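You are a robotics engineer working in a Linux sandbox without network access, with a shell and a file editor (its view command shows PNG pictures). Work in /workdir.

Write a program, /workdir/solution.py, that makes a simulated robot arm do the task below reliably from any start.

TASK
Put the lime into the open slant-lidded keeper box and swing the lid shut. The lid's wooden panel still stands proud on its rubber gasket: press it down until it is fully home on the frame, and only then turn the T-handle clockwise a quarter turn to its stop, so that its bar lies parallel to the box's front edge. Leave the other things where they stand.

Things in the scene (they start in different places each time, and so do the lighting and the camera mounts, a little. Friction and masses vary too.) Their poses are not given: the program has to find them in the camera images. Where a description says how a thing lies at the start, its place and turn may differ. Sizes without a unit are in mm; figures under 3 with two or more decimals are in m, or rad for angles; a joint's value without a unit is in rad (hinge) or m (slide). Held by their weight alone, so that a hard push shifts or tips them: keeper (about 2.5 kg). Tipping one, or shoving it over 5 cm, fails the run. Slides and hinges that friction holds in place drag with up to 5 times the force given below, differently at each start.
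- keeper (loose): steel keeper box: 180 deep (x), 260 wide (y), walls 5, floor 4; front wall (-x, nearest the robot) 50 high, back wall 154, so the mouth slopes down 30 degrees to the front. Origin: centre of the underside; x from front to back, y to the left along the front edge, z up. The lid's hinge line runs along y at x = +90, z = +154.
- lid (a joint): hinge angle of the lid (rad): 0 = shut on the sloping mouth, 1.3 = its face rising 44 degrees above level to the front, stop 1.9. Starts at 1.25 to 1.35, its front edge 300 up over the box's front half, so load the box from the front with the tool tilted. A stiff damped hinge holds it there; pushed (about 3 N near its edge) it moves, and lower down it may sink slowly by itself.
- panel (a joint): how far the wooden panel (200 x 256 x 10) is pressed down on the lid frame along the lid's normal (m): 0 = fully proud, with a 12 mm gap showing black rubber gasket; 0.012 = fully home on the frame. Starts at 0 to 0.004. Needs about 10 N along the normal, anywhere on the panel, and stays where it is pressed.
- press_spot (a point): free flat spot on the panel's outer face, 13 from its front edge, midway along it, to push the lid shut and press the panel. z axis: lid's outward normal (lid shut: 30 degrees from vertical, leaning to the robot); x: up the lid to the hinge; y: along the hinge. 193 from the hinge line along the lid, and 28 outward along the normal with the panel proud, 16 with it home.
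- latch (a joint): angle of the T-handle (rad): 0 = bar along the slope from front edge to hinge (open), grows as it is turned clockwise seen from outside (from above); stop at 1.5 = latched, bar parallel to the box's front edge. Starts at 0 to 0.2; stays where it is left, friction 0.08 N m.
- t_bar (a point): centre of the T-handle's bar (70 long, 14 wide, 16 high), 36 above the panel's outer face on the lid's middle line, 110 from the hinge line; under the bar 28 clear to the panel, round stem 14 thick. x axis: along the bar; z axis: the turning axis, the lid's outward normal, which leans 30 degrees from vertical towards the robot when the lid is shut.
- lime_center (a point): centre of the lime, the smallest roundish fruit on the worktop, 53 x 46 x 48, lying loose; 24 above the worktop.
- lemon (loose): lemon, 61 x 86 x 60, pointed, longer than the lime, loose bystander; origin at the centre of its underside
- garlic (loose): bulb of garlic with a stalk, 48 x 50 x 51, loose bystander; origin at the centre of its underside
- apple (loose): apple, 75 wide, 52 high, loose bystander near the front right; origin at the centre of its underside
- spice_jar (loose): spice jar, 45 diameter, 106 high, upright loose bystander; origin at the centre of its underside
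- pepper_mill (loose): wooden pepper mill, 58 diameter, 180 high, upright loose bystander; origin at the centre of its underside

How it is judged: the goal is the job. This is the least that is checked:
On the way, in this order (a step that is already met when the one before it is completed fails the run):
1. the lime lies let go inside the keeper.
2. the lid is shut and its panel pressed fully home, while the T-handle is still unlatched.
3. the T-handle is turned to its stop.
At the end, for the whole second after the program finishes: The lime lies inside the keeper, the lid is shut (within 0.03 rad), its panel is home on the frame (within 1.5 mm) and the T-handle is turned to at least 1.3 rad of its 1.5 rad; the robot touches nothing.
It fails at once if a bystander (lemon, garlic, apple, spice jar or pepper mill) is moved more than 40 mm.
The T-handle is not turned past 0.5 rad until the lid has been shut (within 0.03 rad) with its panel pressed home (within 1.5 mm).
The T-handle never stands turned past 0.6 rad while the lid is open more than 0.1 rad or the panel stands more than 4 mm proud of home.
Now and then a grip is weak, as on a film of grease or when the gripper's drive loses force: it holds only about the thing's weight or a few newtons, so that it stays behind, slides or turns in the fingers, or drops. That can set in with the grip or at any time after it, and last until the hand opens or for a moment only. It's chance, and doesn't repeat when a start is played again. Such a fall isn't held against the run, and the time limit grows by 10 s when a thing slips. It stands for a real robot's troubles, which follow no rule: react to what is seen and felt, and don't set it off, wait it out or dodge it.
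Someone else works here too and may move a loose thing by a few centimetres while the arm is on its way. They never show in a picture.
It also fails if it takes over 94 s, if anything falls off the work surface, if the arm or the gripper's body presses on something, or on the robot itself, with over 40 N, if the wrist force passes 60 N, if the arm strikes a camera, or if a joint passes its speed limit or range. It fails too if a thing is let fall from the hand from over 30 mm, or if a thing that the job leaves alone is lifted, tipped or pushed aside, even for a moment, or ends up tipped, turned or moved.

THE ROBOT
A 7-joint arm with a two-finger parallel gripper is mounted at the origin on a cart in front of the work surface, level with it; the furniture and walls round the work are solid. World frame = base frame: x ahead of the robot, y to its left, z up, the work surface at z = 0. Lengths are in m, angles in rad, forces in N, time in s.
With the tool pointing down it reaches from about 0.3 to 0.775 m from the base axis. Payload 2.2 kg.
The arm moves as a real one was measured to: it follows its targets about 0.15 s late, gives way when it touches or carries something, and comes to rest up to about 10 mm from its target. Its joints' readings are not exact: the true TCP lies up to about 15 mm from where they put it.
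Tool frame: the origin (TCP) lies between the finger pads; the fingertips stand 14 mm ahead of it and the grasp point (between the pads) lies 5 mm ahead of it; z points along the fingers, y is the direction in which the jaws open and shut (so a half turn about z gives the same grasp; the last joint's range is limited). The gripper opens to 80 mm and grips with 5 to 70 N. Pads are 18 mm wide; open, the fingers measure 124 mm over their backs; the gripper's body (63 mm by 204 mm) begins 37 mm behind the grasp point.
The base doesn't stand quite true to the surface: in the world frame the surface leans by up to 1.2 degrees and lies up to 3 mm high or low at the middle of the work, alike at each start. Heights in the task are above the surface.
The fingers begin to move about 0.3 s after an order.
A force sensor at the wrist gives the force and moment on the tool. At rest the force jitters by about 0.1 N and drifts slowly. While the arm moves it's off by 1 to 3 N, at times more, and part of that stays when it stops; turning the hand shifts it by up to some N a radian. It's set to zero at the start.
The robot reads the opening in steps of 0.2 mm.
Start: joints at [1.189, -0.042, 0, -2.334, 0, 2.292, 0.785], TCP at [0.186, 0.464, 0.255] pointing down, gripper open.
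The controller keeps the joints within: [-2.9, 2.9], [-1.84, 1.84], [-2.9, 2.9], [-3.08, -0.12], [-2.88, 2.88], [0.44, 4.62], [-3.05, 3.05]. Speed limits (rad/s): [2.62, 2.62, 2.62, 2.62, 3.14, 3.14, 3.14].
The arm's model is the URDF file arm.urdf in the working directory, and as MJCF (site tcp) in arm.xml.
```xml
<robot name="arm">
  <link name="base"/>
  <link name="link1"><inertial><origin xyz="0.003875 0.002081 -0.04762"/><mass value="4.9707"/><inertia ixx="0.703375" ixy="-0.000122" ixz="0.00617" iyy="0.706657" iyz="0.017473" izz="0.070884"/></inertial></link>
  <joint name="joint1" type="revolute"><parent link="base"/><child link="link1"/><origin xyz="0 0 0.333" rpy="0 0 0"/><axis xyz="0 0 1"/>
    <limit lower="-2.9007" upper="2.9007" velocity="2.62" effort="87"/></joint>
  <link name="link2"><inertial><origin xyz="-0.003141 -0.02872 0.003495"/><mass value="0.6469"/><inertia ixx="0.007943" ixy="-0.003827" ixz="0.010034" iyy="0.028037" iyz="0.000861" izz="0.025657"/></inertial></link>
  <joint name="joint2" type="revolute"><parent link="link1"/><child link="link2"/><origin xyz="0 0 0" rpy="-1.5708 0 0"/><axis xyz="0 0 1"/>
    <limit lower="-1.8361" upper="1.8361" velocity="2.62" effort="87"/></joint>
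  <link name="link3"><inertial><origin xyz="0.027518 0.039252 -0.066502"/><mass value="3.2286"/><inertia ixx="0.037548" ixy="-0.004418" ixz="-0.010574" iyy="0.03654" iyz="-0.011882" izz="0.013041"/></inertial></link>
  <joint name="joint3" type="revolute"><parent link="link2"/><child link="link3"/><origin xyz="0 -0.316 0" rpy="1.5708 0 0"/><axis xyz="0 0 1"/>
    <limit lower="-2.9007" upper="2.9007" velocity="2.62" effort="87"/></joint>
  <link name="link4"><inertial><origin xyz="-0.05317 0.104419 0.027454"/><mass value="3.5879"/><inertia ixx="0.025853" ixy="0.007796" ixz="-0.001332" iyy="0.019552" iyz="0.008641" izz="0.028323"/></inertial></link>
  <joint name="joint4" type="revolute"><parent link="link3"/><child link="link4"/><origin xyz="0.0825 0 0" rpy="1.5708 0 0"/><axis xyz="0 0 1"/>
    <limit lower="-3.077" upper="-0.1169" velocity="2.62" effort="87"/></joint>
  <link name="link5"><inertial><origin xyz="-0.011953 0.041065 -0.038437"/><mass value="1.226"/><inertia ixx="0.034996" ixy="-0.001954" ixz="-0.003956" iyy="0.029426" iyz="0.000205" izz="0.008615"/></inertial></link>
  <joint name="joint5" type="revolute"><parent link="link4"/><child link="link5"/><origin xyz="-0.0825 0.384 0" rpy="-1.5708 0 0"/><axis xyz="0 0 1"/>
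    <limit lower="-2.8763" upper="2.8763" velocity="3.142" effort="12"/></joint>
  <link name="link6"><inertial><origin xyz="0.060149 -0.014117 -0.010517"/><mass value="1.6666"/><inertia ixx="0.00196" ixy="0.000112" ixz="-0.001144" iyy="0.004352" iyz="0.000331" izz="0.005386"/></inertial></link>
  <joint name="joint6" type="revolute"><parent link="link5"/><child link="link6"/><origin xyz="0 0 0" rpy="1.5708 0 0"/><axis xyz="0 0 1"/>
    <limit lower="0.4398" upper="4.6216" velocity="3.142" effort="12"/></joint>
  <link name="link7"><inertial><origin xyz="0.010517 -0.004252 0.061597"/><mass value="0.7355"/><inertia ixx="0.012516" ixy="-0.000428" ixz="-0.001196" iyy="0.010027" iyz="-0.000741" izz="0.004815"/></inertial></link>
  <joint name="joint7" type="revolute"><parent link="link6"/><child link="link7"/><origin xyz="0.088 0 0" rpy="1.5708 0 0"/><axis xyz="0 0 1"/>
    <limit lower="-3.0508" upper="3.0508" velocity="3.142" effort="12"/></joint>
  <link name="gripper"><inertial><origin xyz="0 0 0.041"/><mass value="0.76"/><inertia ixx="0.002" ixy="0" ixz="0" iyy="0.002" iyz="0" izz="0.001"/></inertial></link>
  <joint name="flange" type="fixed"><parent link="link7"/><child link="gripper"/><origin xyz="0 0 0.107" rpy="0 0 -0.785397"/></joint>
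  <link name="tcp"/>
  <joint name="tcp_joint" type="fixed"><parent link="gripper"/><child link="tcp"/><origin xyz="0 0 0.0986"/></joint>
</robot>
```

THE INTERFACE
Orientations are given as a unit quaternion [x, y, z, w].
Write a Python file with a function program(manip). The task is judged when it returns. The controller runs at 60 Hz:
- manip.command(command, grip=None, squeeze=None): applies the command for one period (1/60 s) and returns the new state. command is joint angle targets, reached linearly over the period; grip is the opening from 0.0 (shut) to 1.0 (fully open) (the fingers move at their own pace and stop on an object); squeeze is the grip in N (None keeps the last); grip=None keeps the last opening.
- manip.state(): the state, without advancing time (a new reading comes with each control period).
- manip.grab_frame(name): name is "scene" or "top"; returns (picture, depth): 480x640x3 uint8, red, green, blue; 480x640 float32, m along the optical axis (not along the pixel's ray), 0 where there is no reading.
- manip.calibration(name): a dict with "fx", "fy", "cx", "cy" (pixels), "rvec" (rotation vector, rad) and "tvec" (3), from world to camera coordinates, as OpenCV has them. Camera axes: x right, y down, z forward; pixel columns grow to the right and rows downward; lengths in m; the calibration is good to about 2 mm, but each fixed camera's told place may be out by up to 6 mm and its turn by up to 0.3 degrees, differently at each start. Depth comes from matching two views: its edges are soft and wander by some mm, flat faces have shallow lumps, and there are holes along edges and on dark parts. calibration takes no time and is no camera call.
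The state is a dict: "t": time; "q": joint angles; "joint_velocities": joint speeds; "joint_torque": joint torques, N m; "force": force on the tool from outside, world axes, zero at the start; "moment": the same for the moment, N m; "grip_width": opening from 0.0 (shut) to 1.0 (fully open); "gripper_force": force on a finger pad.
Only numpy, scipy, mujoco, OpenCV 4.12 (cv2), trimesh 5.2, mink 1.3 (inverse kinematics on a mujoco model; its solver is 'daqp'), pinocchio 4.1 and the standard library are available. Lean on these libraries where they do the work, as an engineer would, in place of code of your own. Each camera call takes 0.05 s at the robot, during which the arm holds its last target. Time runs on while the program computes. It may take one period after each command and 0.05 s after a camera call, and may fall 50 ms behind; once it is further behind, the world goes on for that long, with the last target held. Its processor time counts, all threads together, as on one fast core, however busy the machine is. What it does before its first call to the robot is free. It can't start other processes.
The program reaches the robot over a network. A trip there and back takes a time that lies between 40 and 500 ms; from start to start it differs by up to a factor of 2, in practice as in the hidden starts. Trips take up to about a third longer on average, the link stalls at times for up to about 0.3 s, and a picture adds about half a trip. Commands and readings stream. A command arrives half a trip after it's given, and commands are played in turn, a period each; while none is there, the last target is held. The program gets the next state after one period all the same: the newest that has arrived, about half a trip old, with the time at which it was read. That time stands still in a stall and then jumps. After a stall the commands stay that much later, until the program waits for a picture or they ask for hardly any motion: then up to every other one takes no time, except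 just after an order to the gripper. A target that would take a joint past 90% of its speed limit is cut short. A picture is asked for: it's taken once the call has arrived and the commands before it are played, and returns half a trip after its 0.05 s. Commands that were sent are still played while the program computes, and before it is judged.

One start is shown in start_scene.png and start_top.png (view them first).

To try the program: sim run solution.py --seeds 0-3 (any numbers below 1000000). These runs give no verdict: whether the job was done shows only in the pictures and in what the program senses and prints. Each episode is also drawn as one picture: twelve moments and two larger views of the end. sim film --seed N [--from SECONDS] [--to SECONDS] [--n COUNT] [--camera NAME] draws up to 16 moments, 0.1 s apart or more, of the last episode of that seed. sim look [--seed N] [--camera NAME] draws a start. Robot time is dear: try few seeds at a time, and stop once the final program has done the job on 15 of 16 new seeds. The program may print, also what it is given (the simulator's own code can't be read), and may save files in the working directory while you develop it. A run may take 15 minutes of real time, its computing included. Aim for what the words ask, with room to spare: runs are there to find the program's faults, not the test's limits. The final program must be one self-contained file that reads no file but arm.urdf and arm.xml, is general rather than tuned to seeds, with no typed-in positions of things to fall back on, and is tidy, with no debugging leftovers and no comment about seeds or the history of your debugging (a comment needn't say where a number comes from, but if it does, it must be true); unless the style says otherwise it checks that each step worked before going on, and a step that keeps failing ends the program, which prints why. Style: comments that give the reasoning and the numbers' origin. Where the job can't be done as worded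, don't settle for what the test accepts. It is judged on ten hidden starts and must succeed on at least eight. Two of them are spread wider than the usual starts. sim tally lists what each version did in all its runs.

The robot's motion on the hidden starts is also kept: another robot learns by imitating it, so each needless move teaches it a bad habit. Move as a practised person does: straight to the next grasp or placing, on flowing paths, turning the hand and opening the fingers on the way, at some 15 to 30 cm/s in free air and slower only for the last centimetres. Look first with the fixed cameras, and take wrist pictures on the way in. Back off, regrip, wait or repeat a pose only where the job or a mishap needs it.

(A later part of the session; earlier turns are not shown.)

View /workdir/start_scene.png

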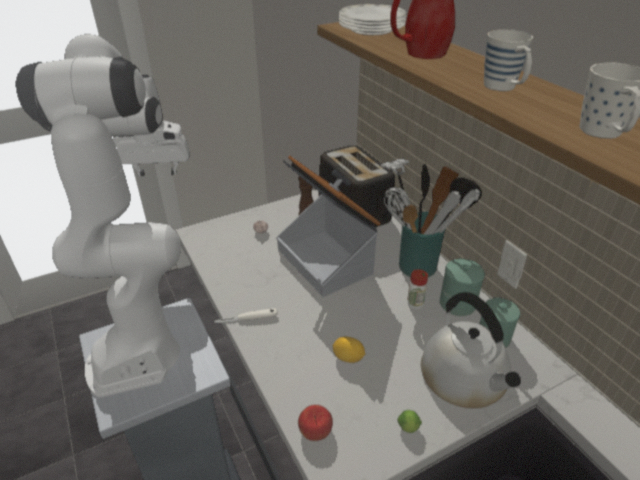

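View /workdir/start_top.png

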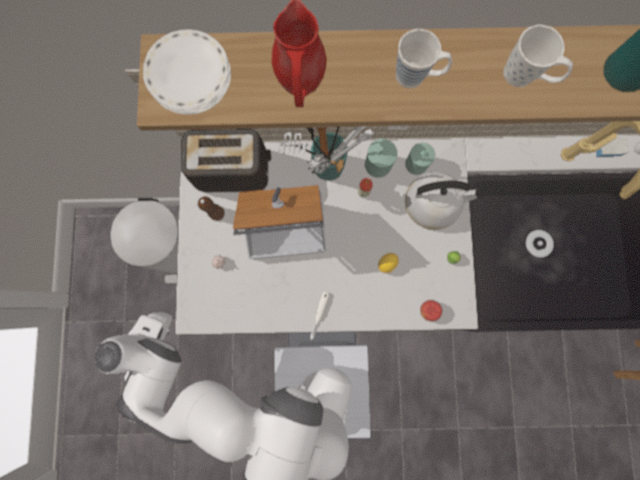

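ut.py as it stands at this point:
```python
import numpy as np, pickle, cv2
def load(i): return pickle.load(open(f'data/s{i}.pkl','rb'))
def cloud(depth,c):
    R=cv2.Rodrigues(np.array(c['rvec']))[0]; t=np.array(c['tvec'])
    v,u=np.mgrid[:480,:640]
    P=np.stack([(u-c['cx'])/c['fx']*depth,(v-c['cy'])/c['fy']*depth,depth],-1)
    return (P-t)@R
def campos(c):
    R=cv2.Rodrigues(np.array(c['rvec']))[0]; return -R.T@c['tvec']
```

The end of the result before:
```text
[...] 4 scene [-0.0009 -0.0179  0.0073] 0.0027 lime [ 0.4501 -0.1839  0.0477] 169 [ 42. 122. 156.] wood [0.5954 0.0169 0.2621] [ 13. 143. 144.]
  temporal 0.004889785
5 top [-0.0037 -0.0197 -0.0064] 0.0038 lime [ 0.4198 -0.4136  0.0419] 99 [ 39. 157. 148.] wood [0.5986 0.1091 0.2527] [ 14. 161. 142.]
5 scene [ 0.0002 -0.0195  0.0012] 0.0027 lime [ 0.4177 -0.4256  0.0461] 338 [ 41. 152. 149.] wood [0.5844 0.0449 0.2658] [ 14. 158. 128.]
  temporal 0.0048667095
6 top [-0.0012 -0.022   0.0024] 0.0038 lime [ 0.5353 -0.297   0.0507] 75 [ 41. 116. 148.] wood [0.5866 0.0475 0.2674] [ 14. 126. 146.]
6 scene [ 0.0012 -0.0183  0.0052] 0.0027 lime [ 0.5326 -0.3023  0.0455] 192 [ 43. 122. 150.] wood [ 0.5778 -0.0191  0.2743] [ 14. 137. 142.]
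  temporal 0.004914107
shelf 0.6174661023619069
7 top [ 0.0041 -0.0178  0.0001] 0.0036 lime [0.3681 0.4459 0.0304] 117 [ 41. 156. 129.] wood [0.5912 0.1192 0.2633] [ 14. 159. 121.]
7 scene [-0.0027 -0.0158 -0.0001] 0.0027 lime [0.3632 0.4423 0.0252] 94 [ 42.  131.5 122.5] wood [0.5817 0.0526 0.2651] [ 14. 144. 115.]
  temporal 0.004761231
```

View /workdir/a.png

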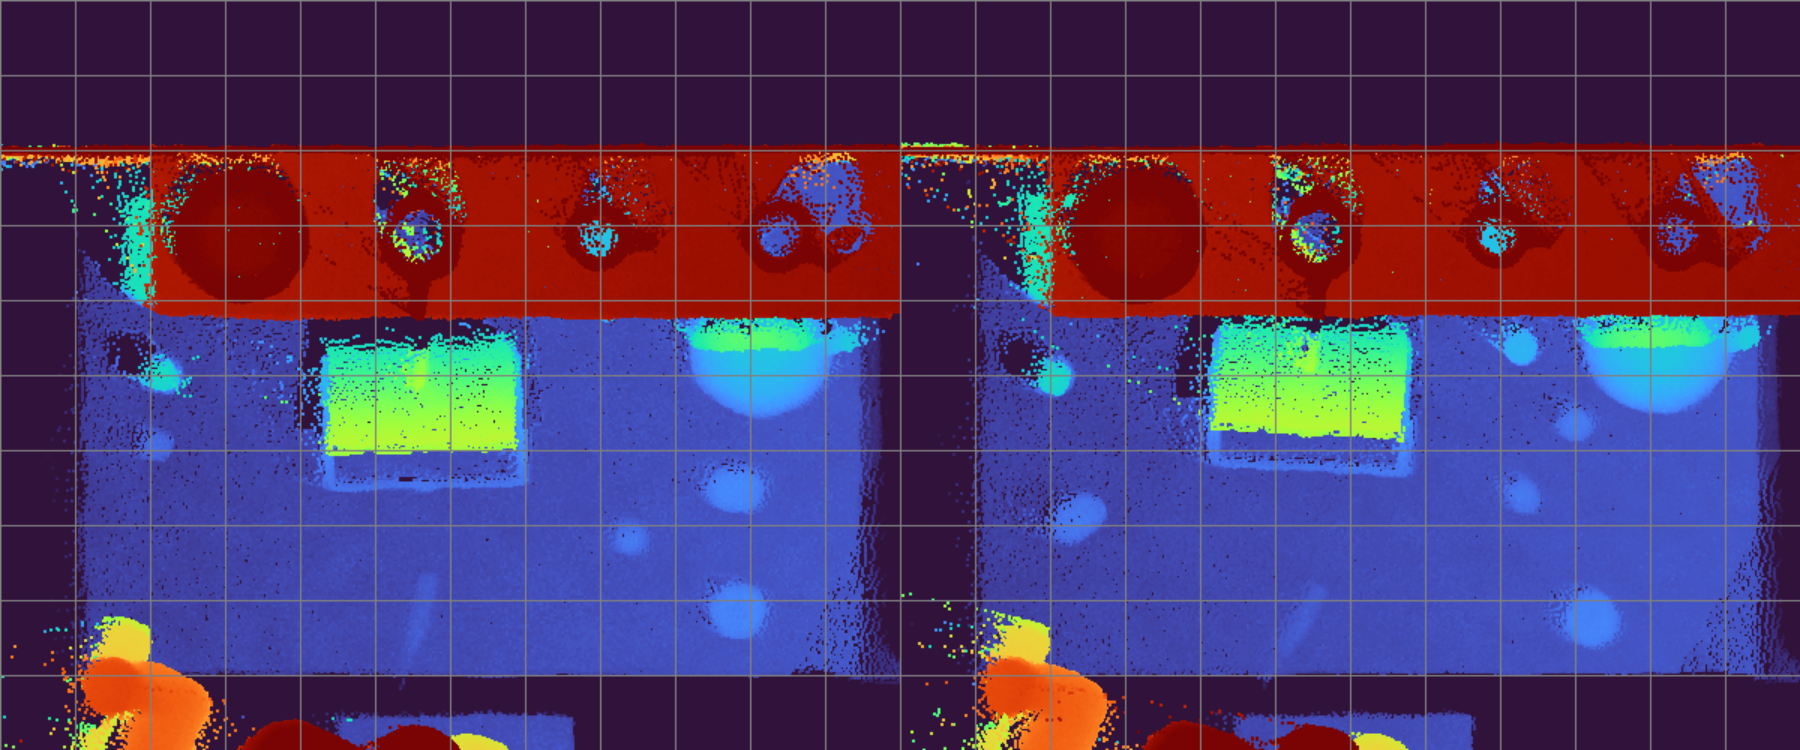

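```bash
cd /workdir; cat > cap2.py <<'E'
import numpy as np, pickle, time, mujoco, mink
from scipy.spatial.transform import Rotation as Rot
def rot(p): return Rot.from_euler('ZYZ',[p[3],-p[4],-p[5]]).as_matrix()@np.diag([1,-1,-1.])
m=mujoco.MjModel.from_xml_path('arm.xml'); cfg=mink.Configuration(m); dat=mujoco.MjData(m)
task=mink.FrameTask('tcp','site',1.0,0.3); post=mink.PostureTask(m,np.array([0,0,.01,0,0,0,0])); post.set_target(np.zeros(7)); lim=[mink.ConfigurationLimit(m)]
def fk(q):
    dat.qpos[:]=q; mujoco.mj_kinematics(m,dat); return dat.site_xpos[0].copy(),dat.site_xmat[0].reshape(3,3).copy()
def program(manip):
    s=manip.state(); cfg.update(s['q']); D=dict(cal={n:manip.calibration(n) for n in('top','scene')},looks=[],log=[])
    def look():
        f={n:manip.grab_frame(n) for n in('top','scene')}; f['q']=manip.state()['q']; D['looks'].append(f)
    cur=np.r_[fk(s['q'])[0],s['q'][0],0,0]
    look()
    for g,T in (([.38,.36,.14,.75,0,.5],1.3),([.33,.05,.15,0,.6,0],1.6),([.42,-.32,.14,-.65,0,-.6],1.8)):
        g=np.array(g); n=int(T*60); t0=time.process_time()
        for k in range(n+30):
            u=min(1,(k+1)/n); p=cur+(g-cur)*(u**3*(10-15*u+6*u*u))
            task.set_target(mink.SE3.from_rotation_and_translation(mink.SO3.from_matrix(rot(p)),p[:3]))
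            cfg.integrate_inplace(mink.solve_ik(cfg,[task,post],1/60,'daqp',damping=1e-4,limits=lim),1/60)
            s=manip.command(cfg.q.copy()); D['log'].append((p,cfg.q.copy(),s))
        print('err',(fk(s['q'])[0]-g[:3]).round(4),(s['q']-cfg.q).round(4),'ik',(fk(cfg.q)[0]-g[:3]).round(4),s['force'].round(1),s['moment'].round(2),(time.process_time()-t0)/(n+30))
        cur=g; look()
    pickle.dump(D,open('data/h_%d.pkl'%abs(int(D['cal']['top']['tvec'][0]*1e7)),'wb'))
E
sim run cap2.py --seeds 8-11; ls data pics
```

```text
seed 8: ran (9.04 s)
  peaks (forces smoothed over 0.04 s; joint_speed as a share of its limit): {'wrist_N': 4.44, 'joint_speed': 0.85}; upsets: ['lime was moved 16 mm at 6.9 s']
  printed:
    err [-0.0033 -0.0041 -0.0002] [ 0.0144 -0.0065 -0.0149 -0.0055  0.     -0.0183 -0.0167] ik [-0.  0. -0.] [-1.5  2.7 -0.2] [ 0.04 -0.03 -0.04] 0.0010840742962962959
    err [-0.0041 -0.0018 -0.003 ] [-0.0298  0.0238  0.0186  0.0035  0.0333  0.0267 -0.0319] ik [-0.0004  0.0003  0.0014] [-0.9  4.  -2.4] [ 0.09  0.74 -0.  ] 0.0011288153174603172
    err [ 0.0014  0.0006 -0.0045] [ 0.0068  0.0075 -0.0027 -0.0095 -0.022   0.0329  0.042 ] ik [0. 0. 0.] [-1.3  4.  -0.2] [ 0.04 -0.02 -0.02] 0.0009063222681159422
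seed 9: ran (8.53 s)
  peaks (forces smoothed over 0.04 s; joint_speed as a share of its limit): {'wrist_N': 4.53, 'joint_speed': 0.85}; upsets: ['lime was moved 22 mm at 5.6 s']
  printed:
    err [-0.0033 -0.004  -0.0002] [ 0.0146 -0.0065 -0.015  -0.0055  0.     -0.0182 -0.0168] ik [-0.  0. -0.] [-1.3 -1.5 -0.1] [ 0.04 -0.04  0.04] 0.0009705491666666671
    err [-0.0039 -0.0008 -0.0031] [-0.0249  0.0237  0.0185  0.0034  0.0327  0.0233 -0.0312] ik [-0.0004  0.0003  0.0014] [-1.9 -0.5  0.2] [0.07 0.79 0.06] 0.0009211949603174604
    err [ 0.0014  0.0005 -0.0044] [ 0.0064  0.0076 -0.0025 -0.009  -0.022   0.0325  0.0391] ik [ 0.  0. -0.] [-1.7 -2.1 -0.1] [ 0.01 -0.02  0.05] 0.001029777471014493
seed 10: ran (8.64 s)
  peaks (forces smoothed over 0.04 s; joint_speed as a share of its limit): {'wrist_N': 4.53, 'joint_speed': 0.85}
  printed:
    err [-0.0031 -0.0035 -0.0007] [ 0.0145 -0.0044 -0.0144 -0.0043  0.     -0.0167 -0.0175] ik [-0.  0.  0.] [0.3 1.3 0. ] [ 0.04 -0.02 -0.  ] 0.001090512148148148
    err [-0.0037 -0.0004 -0.0031] [-0.0229  0.0238  0.0186  0.0035  0.0324  0.0218 -0.031 ] ik [-0.0004  0.0003  0.0014] [ 1.3  0.4 -0.4] [0.05 0.85 0.01] 0.0009389240714285718
    err [-0.0057 -0.009  -0.0021] [ 0.0066  0.0005 -0.0235 -0.0147 -0.0289  0.0397  0.1199] ik [0. 0. 0.] [ 1.1  0.1 -1.7] [-0.06 -0.01  0.04] 0.0008887984420289857
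seed 11: ran (8.51 s)
  peaks (forces smoothed over 0.04 s; joint_speed as a share of its limit): {'wrist_N': 4.52, 'joint_speed': 0.85}
  printed:
    err [-0.0032 -0.0041 -0.0002] [ 0.0143 -0.0065 -0.0149 -0.0055  0.     -0.0182 -0.0166] ik [-0.  0. -0.] [-0.9  0.5  0. ] [ 0.04 -0.03  0.01] 0.0011197395648148145
    err [-0.0019 -0.0039 -0.0045] [-0.0359  0.0406  0.0241  0.0148  0.0296  0.0337 -0.0362] ik [-0.0004  0.0003  0.0014] [-1.4  0.1 -0.8] [ 0.02  0.78 -0.02] 0.0009381097301587307
    err [ 0.0014  0.0005 -0.0044] [ 0.0064  0.0076 -0.0025 -0.009  -0.022   0.0325  0.0391] ik [ 0.  0. -0.] [-0.3  0.8  0.2] [ 0.   -0.02  0.02] 0.0009235185289855075
seed 8 drawn, picture: /workdir/pics/film_12_8.png
seed 9 drawn, picture: /workdir/pics/film_12_9.png
seed 10 drawn, picture: /workdir/pics/film_12_10.png
seed 11 drawn, picture: /workdir/pics/film_12_11.png
4 run
data:
h_104454.pkl
h_109286.pkl
h_11603.pkl
h_53547.pkl
s0.pkl
s1.pkl
s2.pkl
s3.pkl
s4.pkl
s5.pkl
s6.pkl
s7.pkl

pics:
film_12_10.png
film_12_11.png
film_12_8.png
film_12_9.png
```

```bash
cd /workdir; cat > v.py <<'E'
from ut import *
import glob,os
from cap2 import fk
np.set_printoptions(precision=3,suppress=True,linewidth=150)
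F=sorted(glob.glob('data/h_*'),key=os.path.getmtime);print(F)
D=pickle.load(open(F[0],'rb'))
rows=[];rows2=[]
for n in('scene','top'):
    r=[]
    for L in D['looks']:
        c=D['cal'][n];p,R=fk(L['q']);print(L['q'])
        pc=cv2.Rodrigues(c['rvec'])[0]@(p-.07*R[:,2])+c['tvec'];u,v=pc[0]/pc[2]*c['fx']+c['cx'],pc[1]/pc[2]*c['fy']+c['cy']
        w=int(.42*c['fx']/pc[2])
        r.append(cv2.resize(cv2.getRectSubPix(L[n][0],(w,w),(u,v)),(450,450),interpolation=cv2.INTER_CUBIC)[...,::-1])
    rows.append(np.hstack(r))
cv2.imwrite('a.png',np.vstack(rows))
cols=[(0,0,255),(0,255,0),(255,128,0),(0,255,255)]
for f in F[:2]:
    D=pickle.load(open(f,'rb'))
    im=np.zeros((3,750,650,3),'u1'); im[:,::50]=50; im[:,:,25::50]=50; im[:,650]=120; im[:,:,325]=120
    for k,L in enumerate(D['looks']):
        p,R=fk(L['q'])
        for n in('scene',):
            P=(cloud(L[n][1],D['cal'][n])[L[n][1]>0]-p)@R
            P=P[(abs(P[:,:2])<.125).all(1)&(P[:,2]>-.255)&(P[:,2]<.035)]
            I=(P*2500).astype(int)
            im[0,I[:,2]+650,I[:,0]+325]=cols[k];im[1,I[:,2]+650,I[:,1]+325]=cols[k]
            I=I[P[:,2]>-.17];im[2,I[:,0]+350,I[:,1]+325]=cols[k]
    rows2.append(np.hstack(im))
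cv2.imwrite('b.png',cv2.dilate(np.vstack(rows2),np.ones((2,2))))
E
python v.py
```

View /workdir/a.png

View /workdir/b.png

```text
['data/h_109286.pkl', 'data/h_104454.pkl', 'data/h_53547.pkl', 'data/h_11603.pkl']
[ 1.189 -0.042  0.    -2.336  0.     2.292  0.785]
[ 0.772  0.235 -0.014 -2.323 -0.     2.541  1.277]
[ 0.616 -0.252 -0.688 -2.882 -2.369  2.979  3.02 ]
[-0.645  0.257 -0.003 -2.311 -0.022  2.584  0.218]
[ 1.189 -0.042  0.    -2.336  0.     2.292  0.785]
[ 0.772  0.235 -0.014 -2.323 -0.     2.541  1.277]
[ 0.616 -0.252 -0.688 -2.882 -2.369  2.979  3.02 ]
[-0.645  0.257 -0.003 -2.311 -0.022  2.584  0.218]
```

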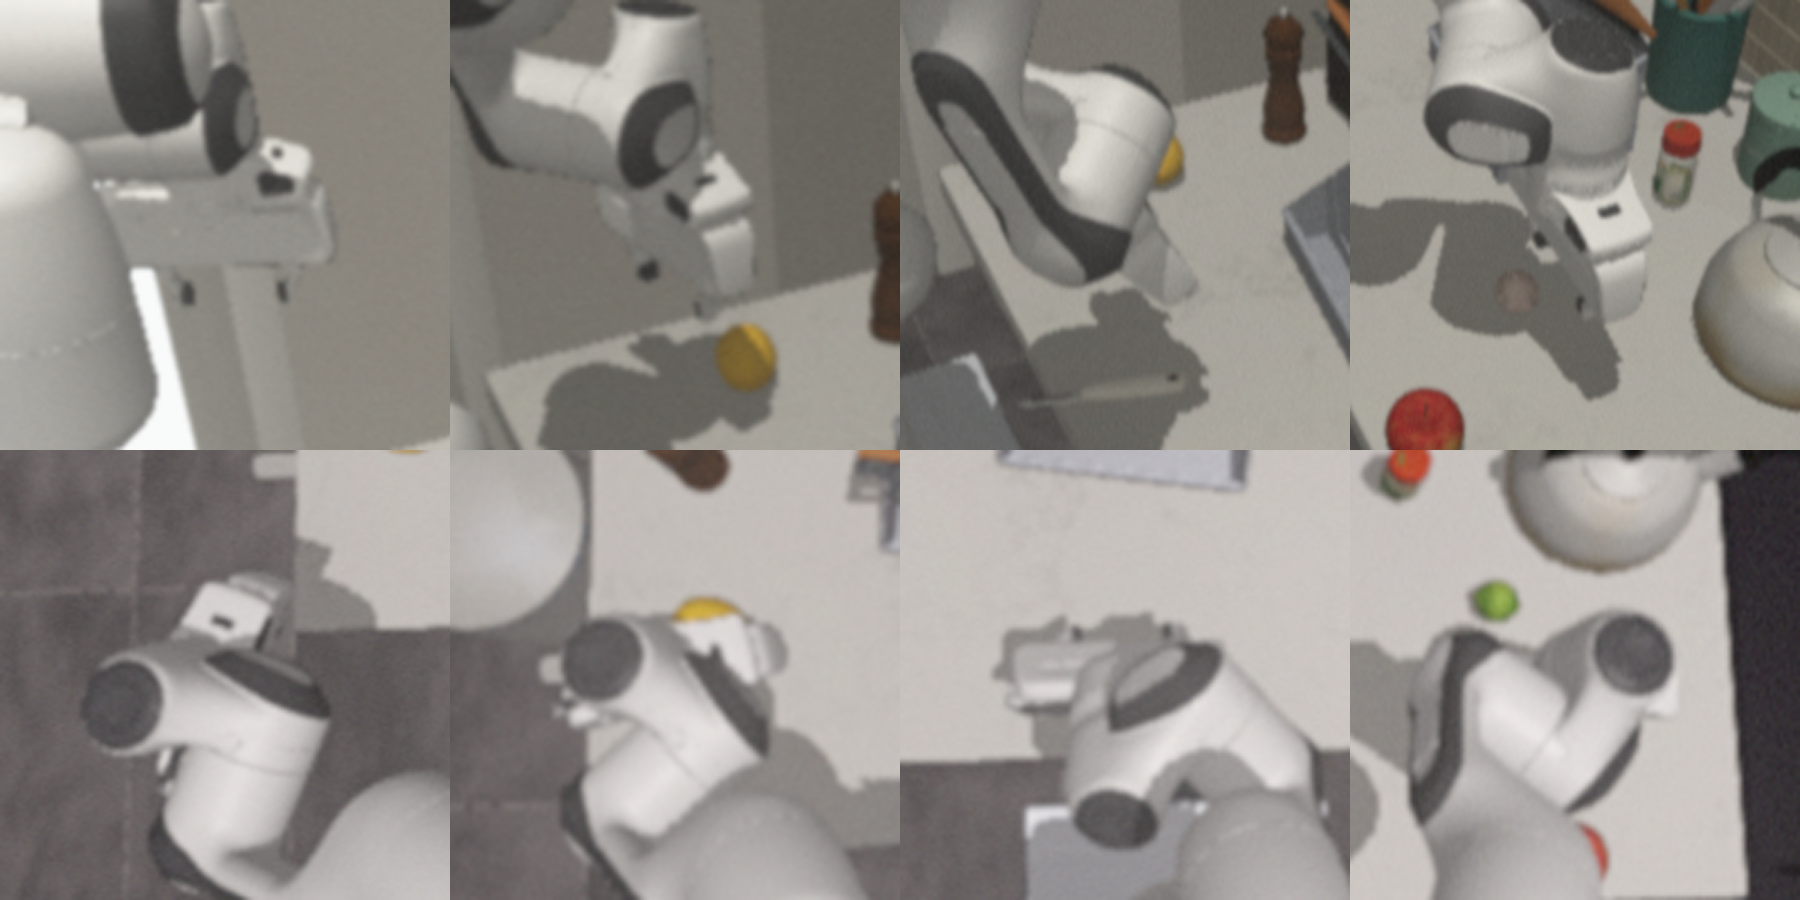

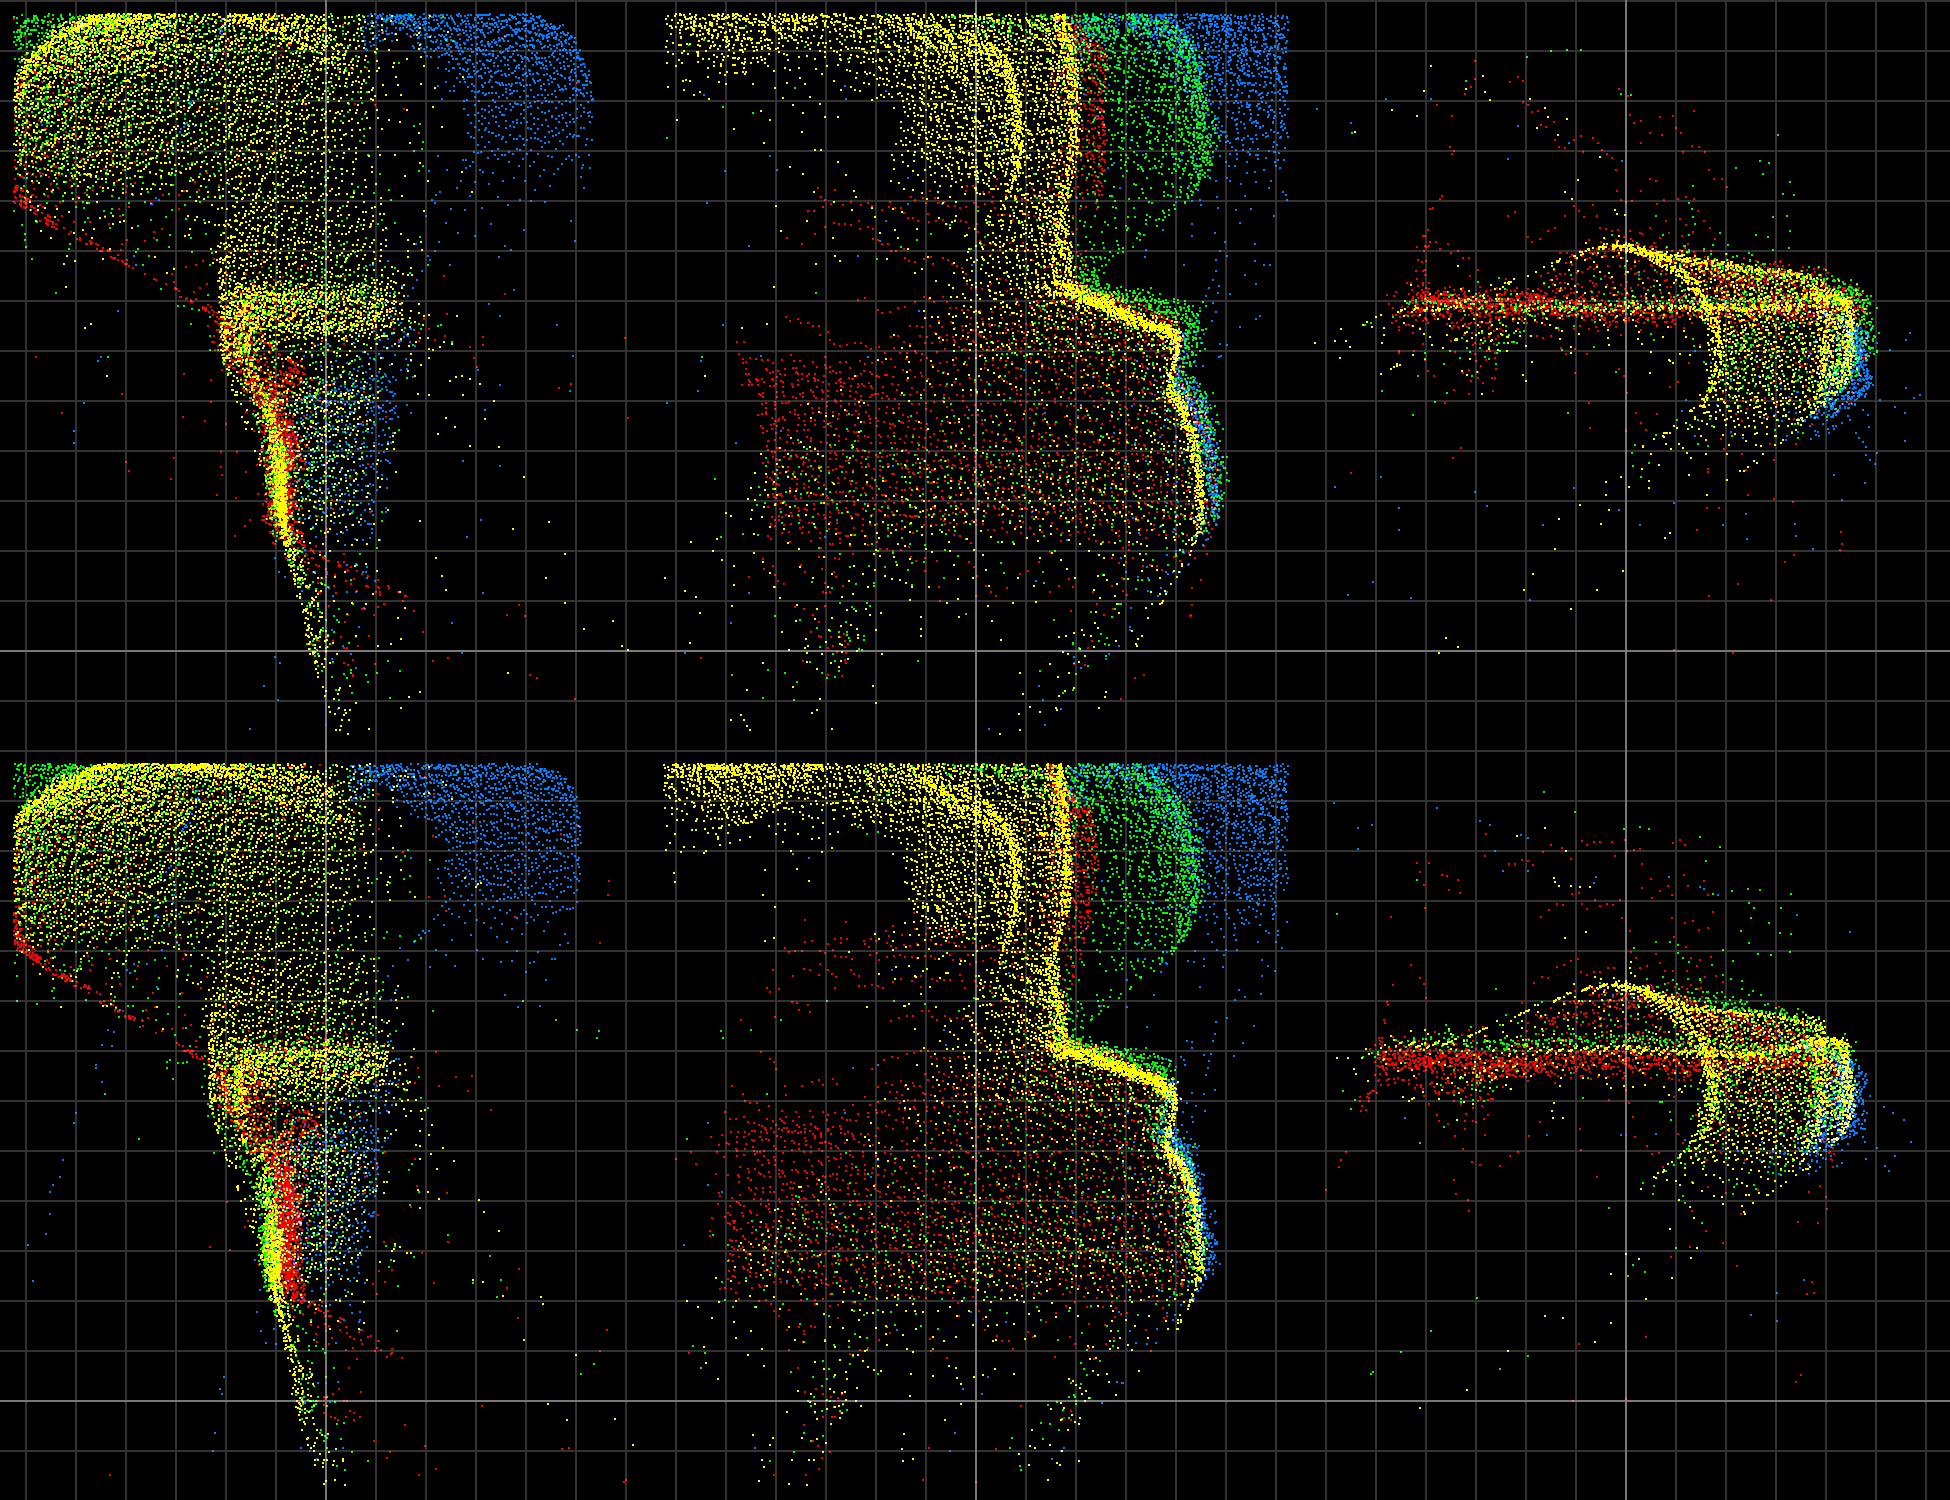

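```bash
cd /workdir; cat > fithand.py <<'E'
from ut import *
import glob,os
from cap2 import fk
from scipy.optimize import least_squares
np.set_printoptions(precision=1,suppress=True,linewidth=150)
def firm(dep):
    d=cv2.medianBlur(dep,3);k=np.ones((3,3),'u1')
    bad=((cv2.dilate(d,k)-cv2.erode(d,k))>0.025)|(d==0)
    return (cv2.dilate(bad.astype('u1'),k)==0)&(dep>0)
def rnd(ds,r):
    d=np.stack(ds,-1)+r
    return np.linalg.norm(np.maximum(d,0),axis=-1)+np.minimum(d.max(-1),0)-r
def sdf(P,a):
    x,y,z=np.abs(P[:,0]),P[:,1],P[:,2]
    body=rnd([x-a[0],y-a[1]-a[2]*(z+.06)*10,-.103-y,z+.032,-.105-z],a[3])
    cyl=rnd([np.hypot(x,y)-a[4],z+.11,a[5]-z],a[10])
    lobe=rnd([x-a[6]+a[11]*10*(y-.06),y-a[7],-y,z+.11,(a[8]+a[9]*10*(y-.06)-z)*.93],.004)
    return np.minimum(np.minimum(body,cyl),lobe)
S=[]
for f in sorted(glob.glob('data/h_*'),key=os.path.getmtime):
    D=pickle.load(open(f,'rb'))
    for k,L in enumerate(D['looks']):
        p,R=fk(L['q'])
        for n in('scene',):
            P=(cloud(L[n][1],D['cal'][n])[firm(L[n][1])]-p)@R
            P=P[(abs(P[:,0])<.06)&(abs(P[:,1])<.125)&(P[:,2]>-.31)&(P[:,2]<-.03)]
            # drop the side toward link6's elbow
            a=L['q'][6]-.7854; side=P[:,0]*np.cos(a)-P[:,1]*np.sin(a)
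            P=P[(P[:,2]>-.16)|((np.hypot(P[:,0],P[:,1])<.062)&((side>-.005)|(P[:,2]<-.265)))]
            S.append((f,k,P,R))
a0=np.array([.02,.1,.01,.012,.044,-.29,.035,.088,-.135,.04,.008,.015])
def res(v): return np.concatenate([sdf(s[2]-v[12+3*i:15+3*i],v[:12]) for i,s in enumerate(S)]+[v[12:]*.1])
r=least_squares(res,np.r_[a0,np.zeros(3*len(S))],loss='soft_l1',f_scale=.002)
r=least_squares(res,r.x,loss='cauchy',f_scale=.002)
print(r.x[:12]*1000)
im=np.zeros((3,850,650,3),'u1'); im[:,::50]=50; im[:,:,25::50]=50; im[:,800]=120; im[:,:,325]=120
for i,s in enumerate(S):
    t=r.x[12+3*i:15+3*i];P=s[2]-t;e=sdf(P,r.x[:12])
    print(s[0],s[1],len(P),'tool',t*1000,'world',s[3]@t*1000,'mad %.1f'%(np.median(abs(e))*1000))
    c=cv2.applyColorMap(np.clip(128+e/.005*128,0,255).astype('u1')[:,None],cv2.COLORMAP_JET)[:,0]
    I=np.clip((P*2500).astype(int),[-324,-324,-799],[324,324,49])
    im[0,I[:,2]+800,I[:,0]+325]=c;im[1,I[:,2]+800,I[:,1]+325]=c;im[2,I[:,0]+350,I[:,1]+325]=c
cv2.imwrite('b.png',cv2.dilate(np.hstack(im),np.ones((2,2))))
E
python fithand.py
```

View /workdir/b.png

```text
[     20.4     105.       17.6 -164597.4      49.5    -288.9      34.3      92.4    -143.6      32.5      22.5      13.7]
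data/h_109286.pkl 0 1576 tool [  2.  -12.3   0.7] world [-10.7   6.4  -0.7] mad 2.3
data/h_109286.pkl 1 981 tool [ 0.8 -5.8 -0.4] world [-0.8  5.8  0.3] mad 1.9
data/h_109286.pkl 2 295 tool [17.6 -7.7 -0.1] world [14.8  7.8  9.4] mad 1.9
data/h_109286.pkl 3 3430 tool [  1.5 -12.9   4.6] world [ 2.3 12.7 -4.8] mad 1.6
data/h_104454.pkl 0 1591 tool [ 4.2 -8.2  5.2] world [-6.1  7.  -5.2] mad 2.2
data/h_104454.pkl 1 965 tool [ -3.1 -13.8   0.9] world [-6.7 12.5 -1. ] mad 1.9
data/h_104454.pkl 2 357 tool [ 10.3 -11.4   2.4] world [ 9.9 11.5  3.4] mad 2.0
data/h_104454.pkl 3 3383 tool [ -2.1 -14.4   6.4] world [-1.2 14.4 -6.7] mad 1.5
data/h_53547.pkl 0 1542 tool [ -3.4 -17.6  12.9] world [-17.6   3.4 -12.9] mad 2.3
data/h_53547.pkl 1 822 tool [-9.1 -9.4 10.4] world [-11.4   6.6 -10.4] mad 2.1
data/h_53547.pkl 2 300 tool [ 5.7 -5.5  1.6] world [5.6 5.5 1.6] mad 2.0
data/h_53547.pkl 3 3260 tool [-4.5 -9.8 11.2] world [ -3.9   9.8 -11.4] mad 1.4
data/h_11603.pkl 0 1453 tool [-0.5 -5.3  7.7] world [-5.1  1.5 -7.7] mad 2.3
data/h_11603.pkl 1 911 tool [ 1.6 -1.6 10. ] world [  1.1   1.8 -10. ] mad 1.8
data/h_11603.pkl 2 267 tool [12.2 -6.2  6.7] world [13.9  6.2  0.8] mad 1.3
data/h_11603.pkl 3 3402 tool [  5.  -10.    7.6] world [ 5.6  9.5 -7.8] mad 1.4
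```

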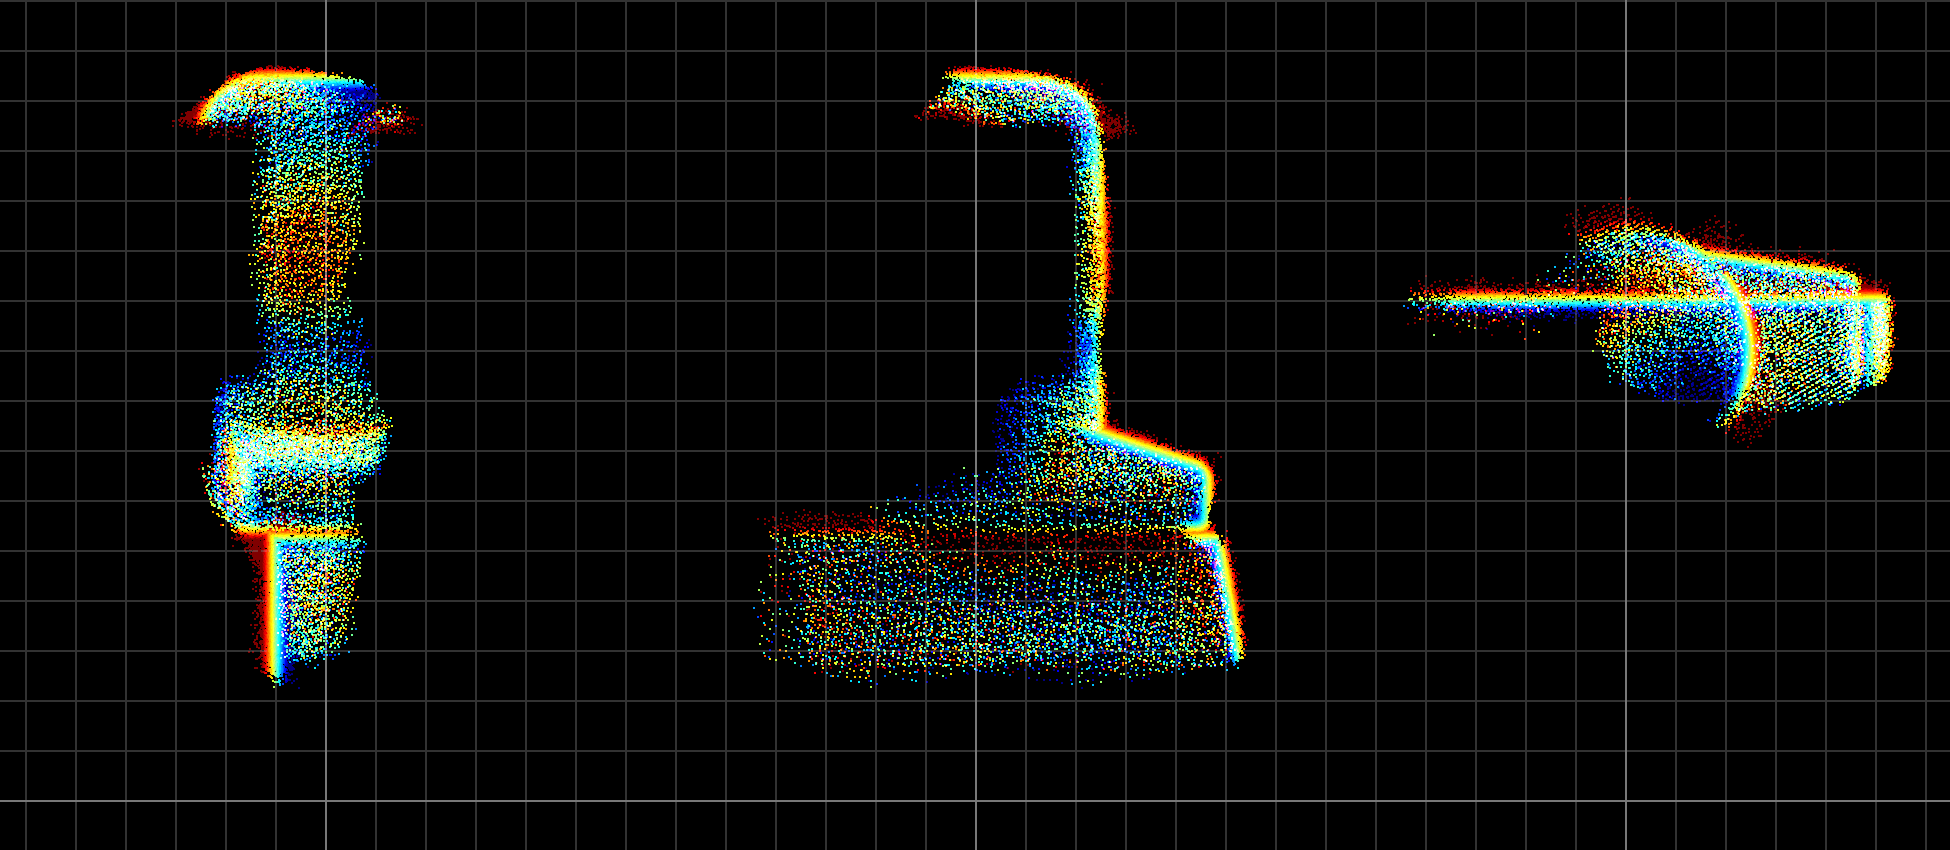

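```bash
cd /workdir; python - <<'E'
s=open('cap2.py').read()
s=s[:s.index('def program')]+'''
def program(manip):
    s=manip.state(); cfg.update(s['q']); D=dict(cal={n:manip.calibration(n) for n in('top','scene')},looks=[],log=[])
    def look():
        f={n:manip.grab_frame(n) for n in('top','scene')}; f['q']=manip.state()['q']; D['looks'].append(f)
    cur=np.r_[fk(s['q'])[0],s['q'][0],0,0]
    def step(p):
        task.set_target(mink.SE3.from_rotation_and_translation(mink.SO3.from_matrix(rot(p)),p[:3]))
        cfg.integrate_inplace(mink.solve_ik(cfg,[task,post],1/60,'daqp',damping=1e-4,limits=lim),1/60)
        s=manip.command(cfg.q.copy(),0.0); D['log'].append((p.copy(),cfg.q.copy(),s)); return s
    def go(g,T):
        g=np.array(g); n=int(T*60)
        for k in range(n+25):
            u=min(1,(k+1)/n); s=step(cur+(g-cur)*(u**3*(10-15*u+6*u*u)))
        cur[:]=g; return s
    look()
    for sp in (-1.5,0,1.5): go([.33,.27,.16,.69,0,sp],1.3); look()
    go([.33,-.13,.14,-.37,0,2.],1.6);look()
    for sp in (1.2,.4,-.4,-1.2,-2,-2.8,-3.55): go([.33,-.13,.14,-.37,0,sp],.7); look()
    f0=go([.33,-.13,.045,-.37,0,-3.14],.8)['force']
    while cur[2]>-.01 and step(cur)['force'][2]-f0[2]<4: cur[2]-=.015/60
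    look(); print('touch',fk(manip.state()['q'])[0],manip.state()['force']-f0)
    k=0
    while cur[2]>-.06:
        s=step(cur); cur[2]-=.015/60; k+=1
        if k%10==0: print(cur[2].round(4),fk(s['q'])[0].round(4),(s['force']-f0).round(1),s['moment'].round(2))
        if s['force'][2]-f0[2]>30: break
    go([.33,-.13,.05,-.37,0,-3.14],.8)
    pickle.dump(D,open('data/spin.pkl','wb'))
'''
open('cap3.py','w').write(s)
E
sim run cap3.py --seeds 0
sed -i "s#glob.glob('data/h_\*')#glob.glob('data/spin.pkl')#; s#,a\[3\])#,.008)#" fithand.py; python fithand.py
```

View /workdir/b.png

```text
seed 0: ran (26.24 s, 0.05 s of it while the program computed)
  peaks (forces smoothed over 0.04 s; joint_speed as a share of its limit): {'wrist_N': 34.95, 'joint_speed': 0.67}
  printed:
    touch [ 0.32504183 -0.12877532  0.01929225] [-4.32697167  2.01345979 12.4567219 ]
    0.0102 [ 0.325  -0.1288  0.0193] [-4.6  1.9 12.3] [ 0.13  1.22 -0.05]
    0.0077 [ 0.325  -0.1288  0.0193] [-4.4  2.1 12.6] [ 0.14  1.25 -0.05]
    0.0052 [ 0.325  -0.1288  0.0193] [-5.1  2.5 15. ] [ 0.2   1.39 -0.06]
    0.0027 [ 0.325  -0.1287  0.0192] [-6.1  2.5 18.5] [ 0.24  1.56 -0.07]
    0.0002 [ 0.3249 -0.1287  0.0192] [-6.7  3.  21.3] [ 0.29  1.74 -0.07]
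    -0.0023 [ 0.3248 -0.1286  0.0191] [-7.4  3.5 24.6] [ 0.34  1.93 -0.08]
    -0.0048 [ 0.3248 -0.1286  0.0191] [-8.2  3.9 28.1] [ 0.4   2.12 -0.08]
seed 0 drawn, picture: /workdir/pics/film_13_0.png
1 run
[   22.4   104.1    23.7 10722.9    49.4  -280.4    37.2    91.7  -137.     28.4    20.     16.4]
data/spin.pkl 0 1630 tool [ 0.5 -3.9 -5.8] world [-3.5  2.   5.8] mad 2.4
data/spin.pkl 1 1217 tool [ 5.8 -3.1 -9.8] world [-5.7  3.1  9.8] mad 1.9
data/spin.pkl 2 1601 tool [-0.8 -5.  -7.4] world [-3.7  3.4  7.4] mad 2.3
data/spin.pkl 3 1000 tool [-6.3  2.  -7.1] world [-5.8  3.2  7.1] mad 2.1
data/spin.pkl 4 3531 tool [-3.6  6.9 -5.4] world [-2.3  7.4  5.5] mad 1.7
data/spin.pkl 5 3600 tool [-6.9  3.4 -5.6] world [-3.2  6.8  5.7] mad 1.7
data/spin.pkl 6 2615 tool [-7.3 -3.4 -5.7] world [-2.7  7.5  5.8] mad 1.6
data/spin.pkl 7 2744 tool [-2.9 -7.6 -5.6] world [-3.   7.5  5.7] mad 1.7
data/spin.pkl 8 3818 tool [ 3.2 -8.6 -5.7] world [-4.   8.2  5.8] mad 1.5
data/spin.pkl 9 3548 tool [ 7.4 -3.1 -5.4] world [-3.4  7.2  5.5] mad 1.5
data/spin.pkl 10 2357 tool [ 8.2  3.1 -5.6] world [-4.   7.7  5.7] mad 2.0
data/spin.pkl 11 2593 tool [ 0.7  7.4 -6. ] world [-0.8  7.3  6.1] mad 1.7
data/spin.pkl 12 1977 tool [ 8.3  5.8 -6.1] world [-5.7  8.3  6.3] mad 1.8
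```

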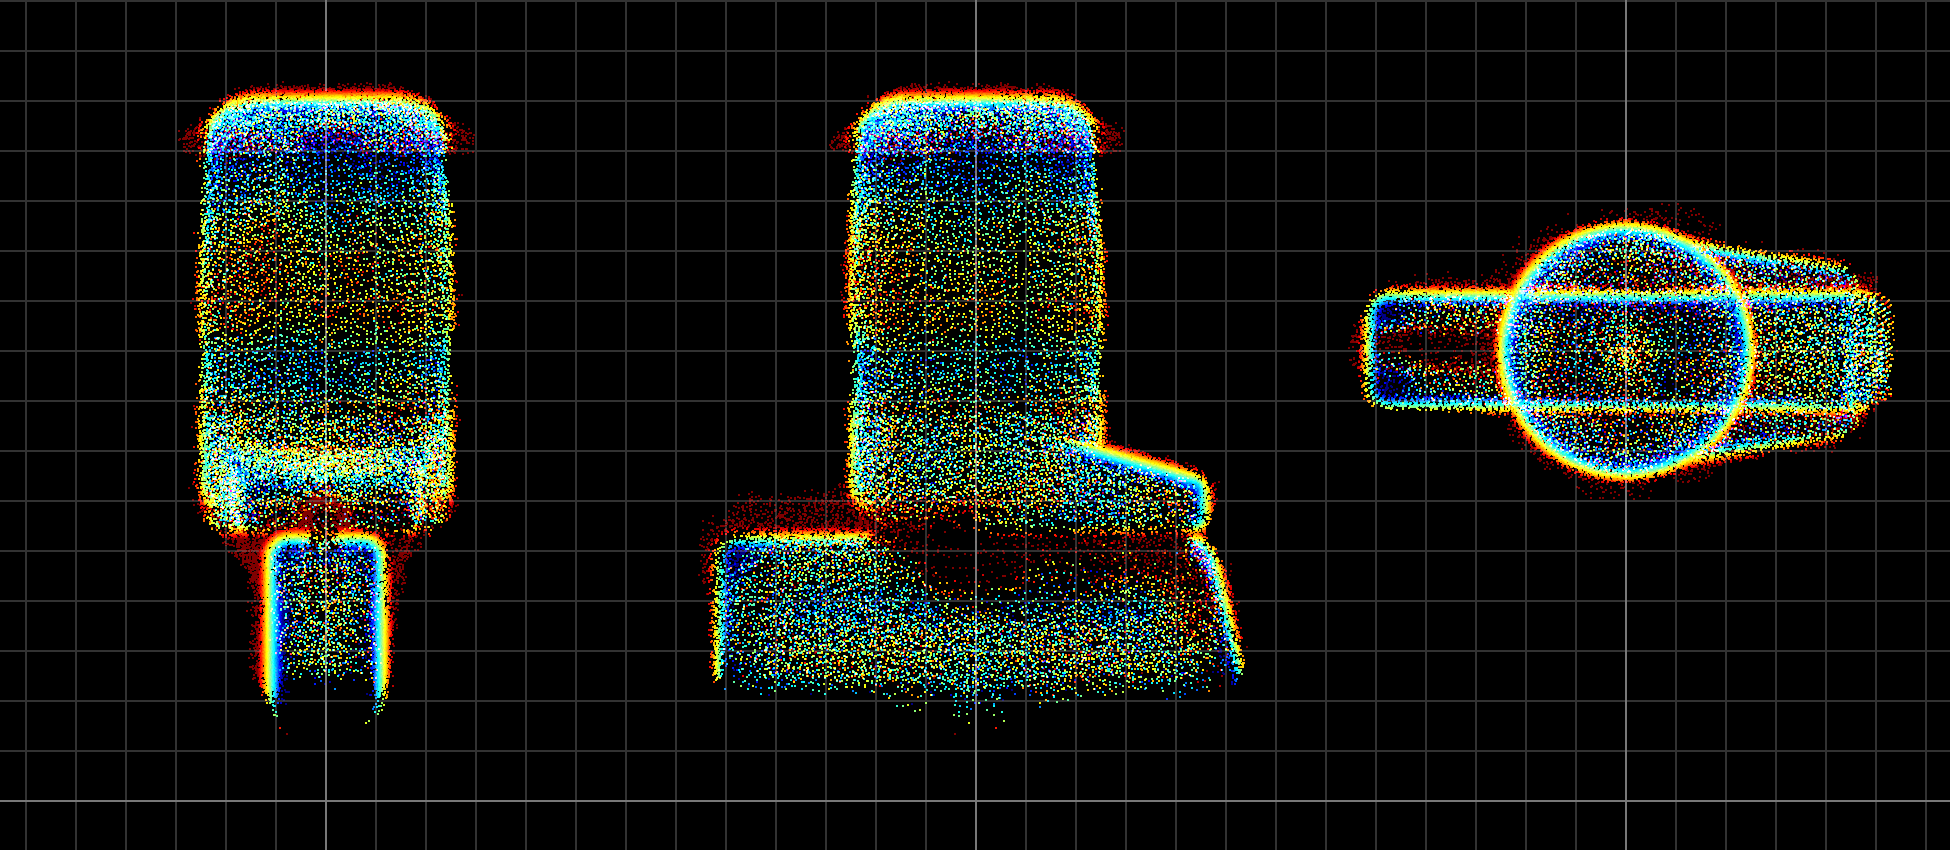

